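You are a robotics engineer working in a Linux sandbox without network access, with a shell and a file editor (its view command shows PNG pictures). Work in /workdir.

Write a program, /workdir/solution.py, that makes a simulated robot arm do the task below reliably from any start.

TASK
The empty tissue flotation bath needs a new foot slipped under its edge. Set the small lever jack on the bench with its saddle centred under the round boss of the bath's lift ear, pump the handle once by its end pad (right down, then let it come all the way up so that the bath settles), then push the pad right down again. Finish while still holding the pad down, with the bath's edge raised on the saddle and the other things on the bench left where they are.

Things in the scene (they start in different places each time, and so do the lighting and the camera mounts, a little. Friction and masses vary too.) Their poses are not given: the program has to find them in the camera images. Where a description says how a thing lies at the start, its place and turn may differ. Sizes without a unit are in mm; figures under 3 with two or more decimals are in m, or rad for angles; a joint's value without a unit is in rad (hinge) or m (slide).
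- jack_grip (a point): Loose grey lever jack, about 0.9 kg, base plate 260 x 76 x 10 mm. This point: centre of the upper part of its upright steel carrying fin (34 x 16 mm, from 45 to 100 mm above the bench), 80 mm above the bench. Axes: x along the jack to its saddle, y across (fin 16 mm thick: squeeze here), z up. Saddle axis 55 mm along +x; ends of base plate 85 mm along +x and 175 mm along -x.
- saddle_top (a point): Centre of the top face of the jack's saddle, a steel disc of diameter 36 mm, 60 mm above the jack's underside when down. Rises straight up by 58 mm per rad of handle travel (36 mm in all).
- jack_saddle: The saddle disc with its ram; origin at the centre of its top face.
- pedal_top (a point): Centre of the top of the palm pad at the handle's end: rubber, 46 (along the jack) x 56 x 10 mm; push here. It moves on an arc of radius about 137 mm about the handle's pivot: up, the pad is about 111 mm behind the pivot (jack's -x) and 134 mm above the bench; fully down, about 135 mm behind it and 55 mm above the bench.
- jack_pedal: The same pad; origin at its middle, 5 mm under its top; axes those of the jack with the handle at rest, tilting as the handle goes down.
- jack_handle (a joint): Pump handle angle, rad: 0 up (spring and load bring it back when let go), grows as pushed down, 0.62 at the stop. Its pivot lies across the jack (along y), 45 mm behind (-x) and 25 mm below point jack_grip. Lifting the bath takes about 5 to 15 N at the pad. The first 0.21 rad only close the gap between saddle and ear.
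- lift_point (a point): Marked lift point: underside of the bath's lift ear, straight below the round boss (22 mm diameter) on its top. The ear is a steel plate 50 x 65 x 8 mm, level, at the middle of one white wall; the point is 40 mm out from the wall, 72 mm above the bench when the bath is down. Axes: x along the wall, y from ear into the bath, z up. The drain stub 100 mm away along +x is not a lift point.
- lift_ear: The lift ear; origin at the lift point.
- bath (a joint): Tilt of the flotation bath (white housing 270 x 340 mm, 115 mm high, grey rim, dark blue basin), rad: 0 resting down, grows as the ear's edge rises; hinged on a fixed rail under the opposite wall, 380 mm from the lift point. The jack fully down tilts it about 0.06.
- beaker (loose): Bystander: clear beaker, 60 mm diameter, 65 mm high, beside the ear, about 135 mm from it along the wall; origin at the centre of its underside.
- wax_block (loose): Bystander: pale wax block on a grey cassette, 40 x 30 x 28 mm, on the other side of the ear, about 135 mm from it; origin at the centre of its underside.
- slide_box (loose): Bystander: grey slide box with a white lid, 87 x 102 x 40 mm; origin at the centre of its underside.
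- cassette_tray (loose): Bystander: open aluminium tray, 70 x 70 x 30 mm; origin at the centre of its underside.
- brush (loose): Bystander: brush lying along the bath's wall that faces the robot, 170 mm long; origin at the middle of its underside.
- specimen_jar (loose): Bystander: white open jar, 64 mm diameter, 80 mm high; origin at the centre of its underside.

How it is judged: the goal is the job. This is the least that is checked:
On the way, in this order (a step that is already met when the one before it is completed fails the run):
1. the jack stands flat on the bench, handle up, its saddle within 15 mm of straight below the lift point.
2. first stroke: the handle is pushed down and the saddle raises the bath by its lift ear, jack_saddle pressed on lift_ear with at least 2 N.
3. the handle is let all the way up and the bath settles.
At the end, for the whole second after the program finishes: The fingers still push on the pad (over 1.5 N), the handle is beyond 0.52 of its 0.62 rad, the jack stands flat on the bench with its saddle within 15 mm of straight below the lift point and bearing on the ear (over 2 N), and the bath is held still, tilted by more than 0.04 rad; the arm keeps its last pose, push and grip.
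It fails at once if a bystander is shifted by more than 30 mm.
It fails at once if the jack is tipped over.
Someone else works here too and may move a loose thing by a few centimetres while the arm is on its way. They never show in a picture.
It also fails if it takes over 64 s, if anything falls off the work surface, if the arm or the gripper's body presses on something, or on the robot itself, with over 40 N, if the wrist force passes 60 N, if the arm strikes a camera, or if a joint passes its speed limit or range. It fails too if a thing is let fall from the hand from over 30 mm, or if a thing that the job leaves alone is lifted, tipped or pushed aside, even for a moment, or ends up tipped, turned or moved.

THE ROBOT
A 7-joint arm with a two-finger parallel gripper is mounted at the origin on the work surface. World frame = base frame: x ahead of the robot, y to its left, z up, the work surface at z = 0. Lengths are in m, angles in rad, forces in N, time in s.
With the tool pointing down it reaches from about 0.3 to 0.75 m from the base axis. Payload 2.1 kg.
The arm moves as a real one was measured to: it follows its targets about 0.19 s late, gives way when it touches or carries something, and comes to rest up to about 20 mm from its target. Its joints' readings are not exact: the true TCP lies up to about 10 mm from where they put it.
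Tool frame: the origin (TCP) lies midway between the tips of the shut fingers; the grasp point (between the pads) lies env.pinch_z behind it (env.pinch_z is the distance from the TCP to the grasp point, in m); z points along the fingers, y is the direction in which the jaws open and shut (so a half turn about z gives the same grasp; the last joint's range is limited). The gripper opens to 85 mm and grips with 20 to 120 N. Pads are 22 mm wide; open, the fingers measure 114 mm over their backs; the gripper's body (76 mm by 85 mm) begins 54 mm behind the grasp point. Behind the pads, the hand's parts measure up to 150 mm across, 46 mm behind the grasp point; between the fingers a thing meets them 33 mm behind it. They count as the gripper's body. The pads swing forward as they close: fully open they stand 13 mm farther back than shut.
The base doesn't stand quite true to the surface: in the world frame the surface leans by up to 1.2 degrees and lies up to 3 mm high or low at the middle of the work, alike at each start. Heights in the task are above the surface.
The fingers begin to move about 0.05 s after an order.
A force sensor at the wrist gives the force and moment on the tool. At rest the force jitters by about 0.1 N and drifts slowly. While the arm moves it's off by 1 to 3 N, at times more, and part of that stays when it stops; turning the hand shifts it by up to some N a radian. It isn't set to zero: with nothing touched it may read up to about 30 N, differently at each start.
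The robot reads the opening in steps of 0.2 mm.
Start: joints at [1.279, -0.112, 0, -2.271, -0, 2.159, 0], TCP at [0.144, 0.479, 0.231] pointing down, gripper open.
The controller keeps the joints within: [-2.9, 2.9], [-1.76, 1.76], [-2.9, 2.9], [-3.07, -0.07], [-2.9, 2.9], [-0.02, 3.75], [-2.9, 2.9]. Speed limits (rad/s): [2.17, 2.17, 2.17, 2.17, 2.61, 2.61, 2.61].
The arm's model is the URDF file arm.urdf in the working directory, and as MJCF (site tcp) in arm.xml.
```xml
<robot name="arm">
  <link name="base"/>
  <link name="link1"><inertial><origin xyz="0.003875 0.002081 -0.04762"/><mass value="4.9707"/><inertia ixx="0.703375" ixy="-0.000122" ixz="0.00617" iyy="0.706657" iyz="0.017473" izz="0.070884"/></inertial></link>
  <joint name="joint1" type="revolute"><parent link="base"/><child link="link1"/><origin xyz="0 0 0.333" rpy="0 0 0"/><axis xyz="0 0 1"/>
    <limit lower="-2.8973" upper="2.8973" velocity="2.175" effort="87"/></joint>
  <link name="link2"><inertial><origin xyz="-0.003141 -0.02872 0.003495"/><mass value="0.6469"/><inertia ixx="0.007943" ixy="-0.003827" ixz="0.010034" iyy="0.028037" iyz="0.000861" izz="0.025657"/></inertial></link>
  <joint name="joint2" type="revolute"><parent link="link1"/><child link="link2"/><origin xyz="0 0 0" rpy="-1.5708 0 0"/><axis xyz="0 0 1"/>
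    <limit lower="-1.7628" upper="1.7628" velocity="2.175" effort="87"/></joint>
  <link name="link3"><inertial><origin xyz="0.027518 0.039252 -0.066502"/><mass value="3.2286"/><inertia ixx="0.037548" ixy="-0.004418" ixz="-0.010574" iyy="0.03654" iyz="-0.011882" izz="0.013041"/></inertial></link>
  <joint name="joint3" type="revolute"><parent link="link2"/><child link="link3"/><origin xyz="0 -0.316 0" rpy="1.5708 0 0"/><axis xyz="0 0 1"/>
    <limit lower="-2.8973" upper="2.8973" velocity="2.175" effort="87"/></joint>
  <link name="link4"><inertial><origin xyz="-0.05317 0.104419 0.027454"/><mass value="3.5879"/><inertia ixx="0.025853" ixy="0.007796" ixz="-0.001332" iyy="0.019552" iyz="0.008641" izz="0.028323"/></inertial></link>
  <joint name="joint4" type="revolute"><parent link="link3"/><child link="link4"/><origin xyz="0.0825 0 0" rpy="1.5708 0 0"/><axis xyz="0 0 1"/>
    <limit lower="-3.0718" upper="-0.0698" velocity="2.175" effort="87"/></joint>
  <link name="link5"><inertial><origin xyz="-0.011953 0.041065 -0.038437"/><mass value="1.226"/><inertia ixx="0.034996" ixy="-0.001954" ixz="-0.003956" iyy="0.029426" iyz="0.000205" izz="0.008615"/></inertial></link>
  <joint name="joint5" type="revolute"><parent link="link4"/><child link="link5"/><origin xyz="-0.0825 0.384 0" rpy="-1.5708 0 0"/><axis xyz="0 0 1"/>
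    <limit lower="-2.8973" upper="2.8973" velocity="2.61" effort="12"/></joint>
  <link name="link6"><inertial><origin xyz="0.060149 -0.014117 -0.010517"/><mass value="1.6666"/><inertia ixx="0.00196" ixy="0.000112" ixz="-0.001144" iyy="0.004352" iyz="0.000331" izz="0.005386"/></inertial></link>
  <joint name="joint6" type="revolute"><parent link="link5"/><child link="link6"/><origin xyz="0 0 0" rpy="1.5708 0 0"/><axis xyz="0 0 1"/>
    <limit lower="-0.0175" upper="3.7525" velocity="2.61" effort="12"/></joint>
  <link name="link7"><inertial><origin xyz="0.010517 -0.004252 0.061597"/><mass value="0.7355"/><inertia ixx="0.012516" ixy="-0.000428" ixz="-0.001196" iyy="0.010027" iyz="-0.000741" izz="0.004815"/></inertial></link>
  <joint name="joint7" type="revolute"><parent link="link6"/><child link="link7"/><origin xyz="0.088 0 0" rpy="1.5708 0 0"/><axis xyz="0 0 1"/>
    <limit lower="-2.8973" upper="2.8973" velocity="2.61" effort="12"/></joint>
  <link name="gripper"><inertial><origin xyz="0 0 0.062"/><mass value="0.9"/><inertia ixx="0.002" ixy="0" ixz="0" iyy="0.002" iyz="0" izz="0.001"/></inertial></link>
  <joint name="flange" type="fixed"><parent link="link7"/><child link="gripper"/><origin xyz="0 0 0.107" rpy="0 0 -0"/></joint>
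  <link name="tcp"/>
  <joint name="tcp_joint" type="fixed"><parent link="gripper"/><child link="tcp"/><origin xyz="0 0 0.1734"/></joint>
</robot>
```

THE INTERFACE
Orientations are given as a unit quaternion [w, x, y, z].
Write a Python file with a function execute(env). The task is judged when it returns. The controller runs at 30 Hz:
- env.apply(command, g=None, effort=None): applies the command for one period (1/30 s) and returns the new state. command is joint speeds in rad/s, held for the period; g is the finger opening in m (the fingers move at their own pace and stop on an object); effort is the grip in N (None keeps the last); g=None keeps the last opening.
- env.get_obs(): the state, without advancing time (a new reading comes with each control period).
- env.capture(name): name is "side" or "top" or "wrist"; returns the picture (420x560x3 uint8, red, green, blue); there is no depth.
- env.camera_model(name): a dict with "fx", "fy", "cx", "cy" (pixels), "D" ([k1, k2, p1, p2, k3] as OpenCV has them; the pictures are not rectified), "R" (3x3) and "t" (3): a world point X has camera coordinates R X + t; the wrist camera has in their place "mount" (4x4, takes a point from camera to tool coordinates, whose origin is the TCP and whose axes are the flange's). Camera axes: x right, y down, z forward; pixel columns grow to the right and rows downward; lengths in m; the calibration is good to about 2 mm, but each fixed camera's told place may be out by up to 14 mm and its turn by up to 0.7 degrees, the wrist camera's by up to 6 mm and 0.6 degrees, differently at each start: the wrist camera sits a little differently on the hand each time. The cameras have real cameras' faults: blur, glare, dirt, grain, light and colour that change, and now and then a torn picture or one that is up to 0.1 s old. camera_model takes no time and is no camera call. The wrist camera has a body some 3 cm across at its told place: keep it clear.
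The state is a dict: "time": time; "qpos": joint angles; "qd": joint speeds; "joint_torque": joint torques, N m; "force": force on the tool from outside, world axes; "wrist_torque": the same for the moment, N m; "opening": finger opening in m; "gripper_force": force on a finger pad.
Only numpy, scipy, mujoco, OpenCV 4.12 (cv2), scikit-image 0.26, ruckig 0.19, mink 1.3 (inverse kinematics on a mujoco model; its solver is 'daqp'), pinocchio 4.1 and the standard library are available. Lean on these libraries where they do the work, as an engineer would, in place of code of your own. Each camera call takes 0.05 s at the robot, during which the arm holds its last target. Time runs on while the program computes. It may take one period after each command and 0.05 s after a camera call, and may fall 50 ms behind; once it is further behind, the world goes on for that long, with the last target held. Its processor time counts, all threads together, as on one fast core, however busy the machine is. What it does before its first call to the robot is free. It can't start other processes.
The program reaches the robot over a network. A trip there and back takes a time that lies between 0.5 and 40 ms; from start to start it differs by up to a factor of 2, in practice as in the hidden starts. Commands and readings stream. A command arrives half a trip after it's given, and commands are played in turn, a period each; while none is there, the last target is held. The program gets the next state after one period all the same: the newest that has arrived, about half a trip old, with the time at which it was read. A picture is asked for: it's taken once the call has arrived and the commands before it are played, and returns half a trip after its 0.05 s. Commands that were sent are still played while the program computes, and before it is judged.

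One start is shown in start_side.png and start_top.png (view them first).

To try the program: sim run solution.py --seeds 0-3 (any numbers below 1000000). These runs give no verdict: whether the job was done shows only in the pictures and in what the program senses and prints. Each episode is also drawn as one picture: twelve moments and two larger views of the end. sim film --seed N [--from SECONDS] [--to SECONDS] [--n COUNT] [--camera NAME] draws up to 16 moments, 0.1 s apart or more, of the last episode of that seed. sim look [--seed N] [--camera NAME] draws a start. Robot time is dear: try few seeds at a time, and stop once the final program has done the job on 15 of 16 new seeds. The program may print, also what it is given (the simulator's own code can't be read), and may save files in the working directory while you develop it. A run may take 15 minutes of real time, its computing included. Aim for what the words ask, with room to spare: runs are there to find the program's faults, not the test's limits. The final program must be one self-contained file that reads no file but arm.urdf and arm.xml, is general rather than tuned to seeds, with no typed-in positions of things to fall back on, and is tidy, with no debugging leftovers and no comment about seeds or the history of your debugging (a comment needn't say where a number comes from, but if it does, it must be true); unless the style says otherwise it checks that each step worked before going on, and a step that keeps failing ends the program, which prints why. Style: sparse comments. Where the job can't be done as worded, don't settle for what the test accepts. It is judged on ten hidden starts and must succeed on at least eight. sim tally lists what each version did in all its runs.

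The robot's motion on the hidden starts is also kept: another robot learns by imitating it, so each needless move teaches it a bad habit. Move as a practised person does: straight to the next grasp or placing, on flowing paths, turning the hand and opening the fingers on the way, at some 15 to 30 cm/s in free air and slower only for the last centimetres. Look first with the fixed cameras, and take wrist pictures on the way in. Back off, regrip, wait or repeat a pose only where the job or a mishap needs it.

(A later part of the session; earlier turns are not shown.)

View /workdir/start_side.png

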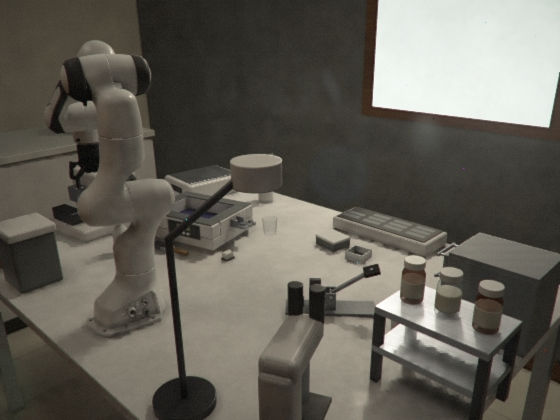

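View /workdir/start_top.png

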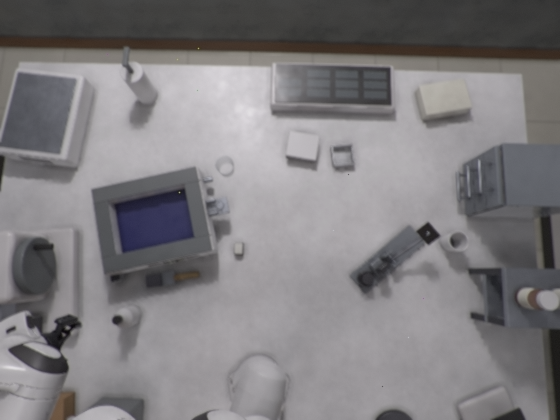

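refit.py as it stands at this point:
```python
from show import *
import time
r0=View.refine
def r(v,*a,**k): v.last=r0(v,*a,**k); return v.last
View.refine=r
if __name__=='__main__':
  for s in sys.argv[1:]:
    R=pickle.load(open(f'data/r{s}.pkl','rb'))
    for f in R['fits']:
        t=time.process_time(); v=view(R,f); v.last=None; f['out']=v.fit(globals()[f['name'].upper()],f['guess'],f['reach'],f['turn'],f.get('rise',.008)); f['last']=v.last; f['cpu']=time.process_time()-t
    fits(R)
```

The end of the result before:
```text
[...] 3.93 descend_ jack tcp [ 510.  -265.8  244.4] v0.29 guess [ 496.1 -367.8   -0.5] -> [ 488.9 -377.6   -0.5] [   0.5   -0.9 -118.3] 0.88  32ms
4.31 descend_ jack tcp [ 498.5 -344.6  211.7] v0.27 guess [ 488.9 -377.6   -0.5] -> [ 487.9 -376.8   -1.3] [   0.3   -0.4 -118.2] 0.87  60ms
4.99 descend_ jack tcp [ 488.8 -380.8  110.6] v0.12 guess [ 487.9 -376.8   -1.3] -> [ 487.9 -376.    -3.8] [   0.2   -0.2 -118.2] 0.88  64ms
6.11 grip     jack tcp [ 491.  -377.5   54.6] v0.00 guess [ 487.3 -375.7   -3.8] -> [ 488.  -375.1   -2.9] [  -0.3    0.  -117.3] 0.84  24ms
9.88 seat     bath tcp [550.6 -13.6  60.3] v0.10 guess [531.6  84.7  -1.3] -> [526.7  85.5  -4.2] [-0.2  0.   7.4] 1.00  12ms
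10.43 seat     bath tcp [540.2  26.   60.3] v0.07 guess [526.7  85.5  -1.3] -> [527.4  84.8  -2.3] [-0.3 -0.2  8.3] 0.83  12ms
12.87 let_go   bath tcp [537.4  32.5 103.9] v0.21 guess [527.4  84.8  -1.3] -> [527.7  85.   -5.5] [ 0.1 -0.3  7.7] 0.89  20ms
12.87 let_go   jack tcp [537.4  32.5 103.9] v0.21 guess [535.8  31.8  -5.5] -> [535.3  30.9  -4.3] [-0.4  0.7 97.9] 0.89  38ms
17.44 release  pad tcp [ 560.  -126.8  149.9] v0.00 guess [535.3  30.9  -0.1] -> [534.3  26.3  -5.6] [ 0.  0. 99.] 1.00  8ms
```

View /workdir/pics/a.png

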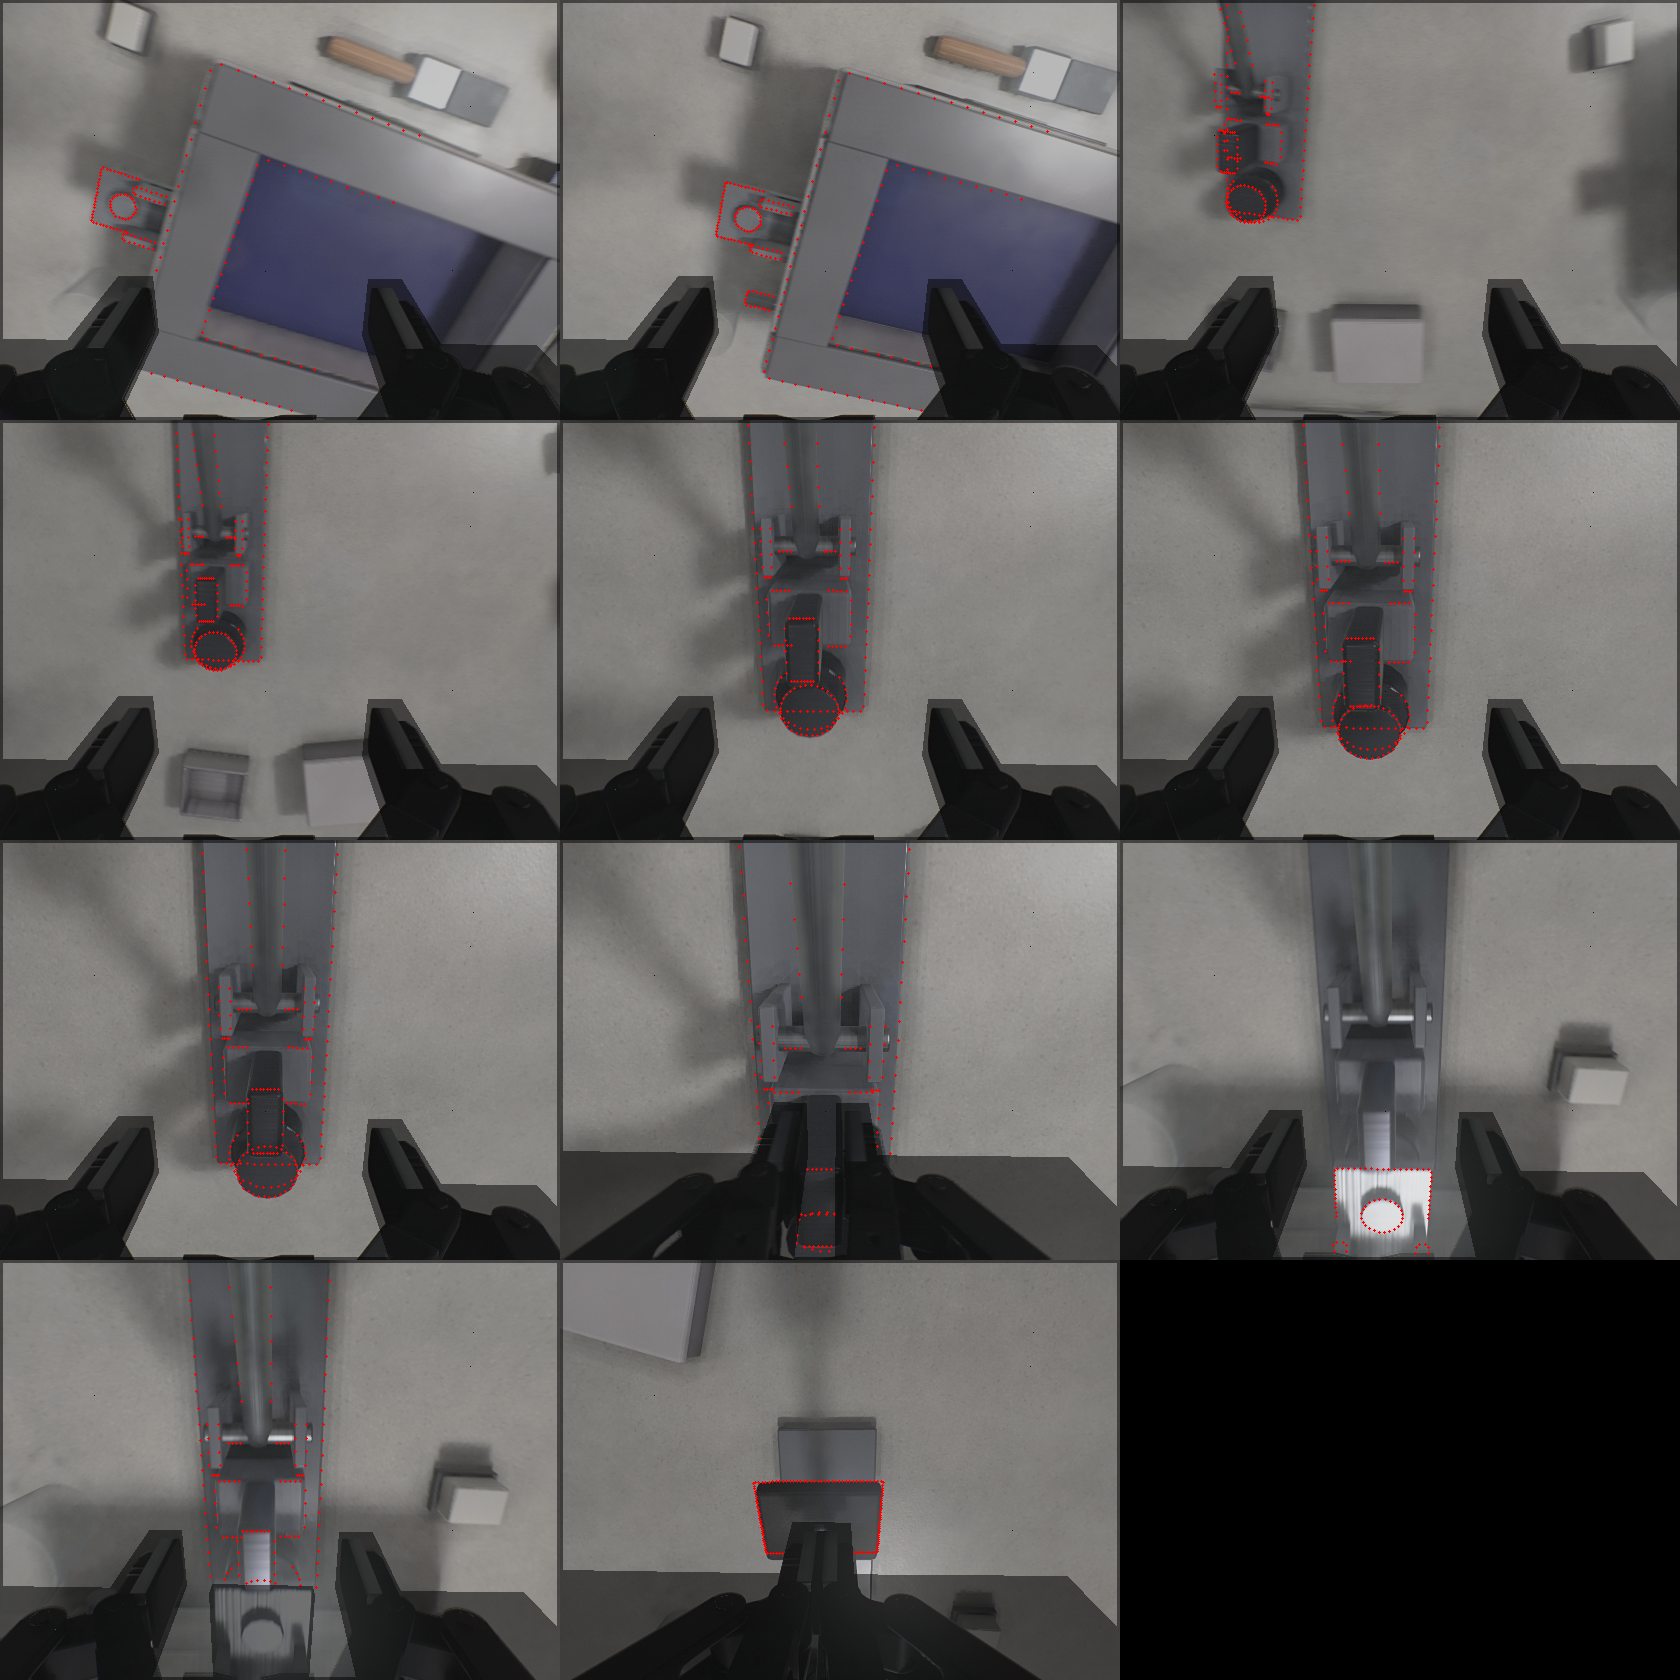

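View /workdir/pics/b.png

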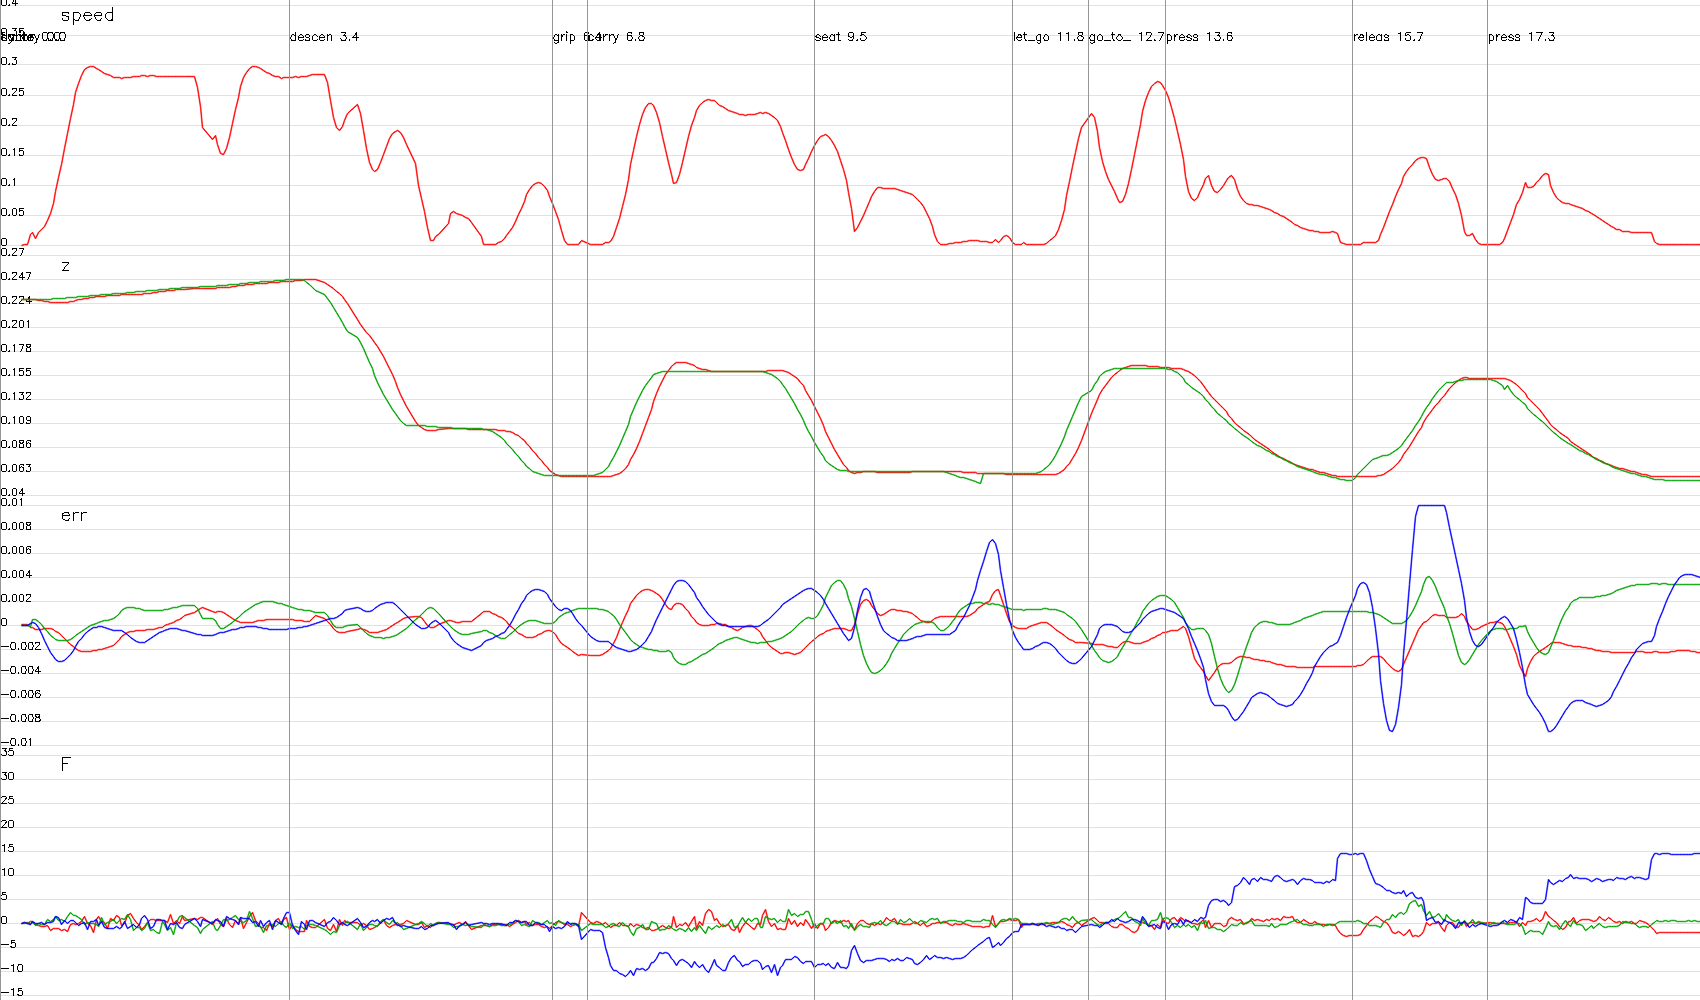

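```bash
cd /workdir; cat > padchk.py <<'E'
from refit import *
NOPAD=JACK[JACK[:,2]<.101]
def pad_at(a):
    T=np.eye(4); T[:3,:3]=Rotation.from_euler('y',-a).as_matrix(); p=np.array([PIVOT_X,0,PIVOT_Z]); T[:3,3]=p-T[:3,:3]@p; return T
for s in sys.argv[1:]:
    R=pickle.load(open(f'data/r{s}.pkl','rb')); S=R['steps']; t=np.array([x[0]['time'] for x in S]); jz=R['final'][0]
    P=transform(np.linalg.inv(jz),[fk(x[0]['qpos']+Arm.READING_OFFSET)[:3,3] for x in S])*1e3; F=np.array([x[0]['force'] for x in S])
    ev=[e for e in R['ev'] if e[1] in('press','release')]; i0=[np.searchsorted(t,e[0]) for e in ev]; f0=np.median(F[i0[2]-4:i0[2]],0); F=F-f0
    def touch(i): 
        k=i+np.argmax((F[i:,2]>2.5)&(np.roll(F[i:,2],-1)>2.5)&(np.roll(F[i:,2],-2)>2.5)); return P[k]
    k=i0[1]+np.argmax(F[i0[1]:,2]<1.5)
    print(s,'touch1',touch(i0[0]),'touch2',touch(i0[2]),'stop',P[i0[1]],P[-1],'F',F[-1],'leave',P[k],'%.2f s before press2'%(ev[2][0]-t[k]))
    f=[f for f in R['fits'] if f['name']=='pad'][-1]; v=view(R,f); v.hide(f['guess'],(-.18,-.13),(-.03,.03),(.12,.145))
    J=v.fit(NOPAD,f['guess'],0,0,.006); v=view(R,f)
    if J is not None:
        A=np.arange(-.05,.15,.005); sc=[v.search(v.sharp,PAD,J@pad_at(a),np.outer(spread(.003,.0005),J[:2,1]))[1] for a in A]
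        print('    jack shift',transform(np.linalg.inv(f['guess']),J[:3,3])*1e3,'dyaw %.1f'%np.degrees(wrap(yaw_of(J)-yaw_of(f['guess']))),'handle %.3f'%A[np.argmax(sc)],'%.2f'%max(sc))
E
python padchk.py 0 3 8 5 13 1 9 14; python calib.py 12 0 3 8 13 1 9 14 5 | tail -38; sim film --seed 5 --from 15.8 --to 18.8 --n 16 --camera wrist
```

```text
0 touch1 [-157.1    8.8  138.3] touch2 [-154.4    7.5  139.7] stop [-176.2    7.8   60. ] [-175.1    6.2   60.2] F [-2.9  0.7 14.7] leave [-166.4    3.1  121.7] 0.64 s before press2
    jack shift [-3.5  5.7  1.4] dyaw 1.0 handle 0.060 0.03
3 touch1 [-154.5    8.3  137.3] touch2 [-152.3    6.3  136.3] stop [-176.5    6.7   58.7] [-175.5    5.1   59.2] F [-1.7  1.2 13.3] leave [-167.4    3.   116.3] 0.71 s before press2
    jack shift [-9.5  6.9 -3.9] dyaw 0.8 handle 0.080 0.06
8 touch1 [-156.     9.9  133.1] touch2 [-154.7    6.5  133.5] stop [-176.4    8.5   55.2] [-177.     5.5   55.5] F [-3.1  0.4 14.9] leave [-163.6    3.1  126.7] 0.60 s before press2
    jack shift [-5.7  3.1 10.4] dyaw 2.2 handle 0.110 0.01
5 touch1 [-159.3    5.4  137.4] touch2 [-157.2    4.   135.6] stop [-180.1    3.5   57.2] [-178.9    1.8   57.4] F [-2.4 -0.2 13.4] leave [-168.5   -0.6  123. ] 0.61 s before press2
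    jack shift [-2.9  1.6 -2.7] dyaw 1.3 handle -0.030 0.01
13 touch1 [-158.     9.   138.9] touch2 [-155.2    7.2  138.3] stop [-178.8    7.6   61. ] [-177.5    6.3   61.3] F [-2.3  0.2 13.9] leave [-168.5    3.8  121.5] 0.67 s before press2
    jack shift [-4.8  6.5  0.2] dyaw 1.1 handle 0.085 0.17
1 touch1 [-159.     6.8  137.2] touch2 [-157.3    2.9  136. ] stop [-177.7    4.9   57. ] [-178.7    2.1   56.8] F [-3.3  1.  16.6] leave [-168.8   -2.4  115.9] 0.68 s before press2
    jack shift [-8.2  0.3 10.1] dyaw 3.2 handle 0.125 0.11
9 touch1 [-158.5    5.3  136.9] touch2 [-155.7    3.7  135.9] stop [-179.8    2.9   56.6] [-178.     1.1   56.9] F [-2.   0.  14.8] leave [-171.2   -0.3  113.3] 0.71 s before press2
    jack shift [-12.5   1.3  -3. ] dyaw 1.2 handle 0.145 0.09
14 touch1 [-157.6    4.1  137.3] touch2 [-155.1    2.3  136.4] stop [-179.8    2.6   58.8] [-178.7    0.4   59.2] F [-2.  -0.6 14.7] leave [-166.6   -0.5  126.6] 0.61 s before press2
    jack shift [-6.5  1.2  9.8] dyaw 0.5 handle 0.145 0.05
13 seat bath [ 0.4 -0.4  0.4] 0.2
13 let_go bath [ 0.1 -0.2 -1.8] -0.5
13 seat bath [-0.5  0.1 -0.7] 0.2
13 seat bath [0.2 0.1 0.1] -0.3
13 let_go bath [ 0.2 -0.2  0.1] -0.0
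13 seat bath [0.  0.2 0.3] 0.6
13 seat bath [0.1 0.1 0.3] 0.5
13 let_go bath [ 0.3 -0.2  0.1] -0.1
1 fly_to bath [-1.8  1.3  3.6] 0.0
1 fly_to bath [-1.5  0.9  3.2] 0.0
1 descen jack [-1.   0.5 -0.8] 0.1
1 descen jack [-0.5  0.3  1.6] 0.0
1 descen jack [ 0.4 -0.1 -0. ] -0.2
1 let_go bath [ 0.1  0.8 -4.3] -0.1
9 fly_to bath [ 0.3 -0.   0.6] 0.6
9 fly_to bath [ 0.  -0.4 -0.4] 0.2
9 descen jack [-0.2  2.3  3.3] 0.1
9 descen jack [-0.1 -1.  -1.2] -0.1
9 descen jack [-0.6 -0.1  0.9] -0.1
9 descen jack [0.5 0.5 0.6] 0.1
9 descen jack [-0.2 -0.2 -0.4] -0.0
9 let_go bath [-1.1  2.8 -3. ] -0.3
14 fly_to bath [ 0.6 -1.4 -4.6] 0.1
14 fly_to bath [ 2.1  0.6 -3.1] -0.4
14 descen jack [-1.1  0.9  3.9] -0.1
14 descen jack [-1.1  0.5  2.4] 0.1
14 descen jack [ 2.  -0.5 -4.6] 0.0
14 let_go bath [-0.2 -0.6  1.9] -0.1
5 fly_to bath [-1.8  0.5  4.9] 0.2
5 fly_to bath [-0.6 -0.1  1.7] 0.4
5 descen jack [-0.4  0.2  1.8] -0.0
5 descen jack [-0.2  0.2  1.3] 0.0
5 descen jack [ 0.3  0.2 -1. ] 0.0
5 seat bath [-0.   0.7 -2.3] -0.4
5 seat bath [-0.3 -0.1 -0.5] 0.5
5 let_go bath [-0.1 -0.4 -3.5] -0.1
dq mrad [  7.3  -1.5  -6.2  -3.   12.2 -15.2  37.7] [7.6 7.4 4.9 7.5 3.4 6.5 7.4] 
ago 56.776546125633814 2.8225228488095584 mount [ 0.8 -0.5 -0. ] [0.6 0.6 2. ] lean [ 8.3 -2.9] d7 [ -4.4  -0.5  -0.2   1.7  -4.7   3.5   8.4 -14.    8.7]
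picture: /workdir/pics/part_0_5.png
```

View /workdir/pics/part_0_5.png

View /workdir/pics/film_27_5.png

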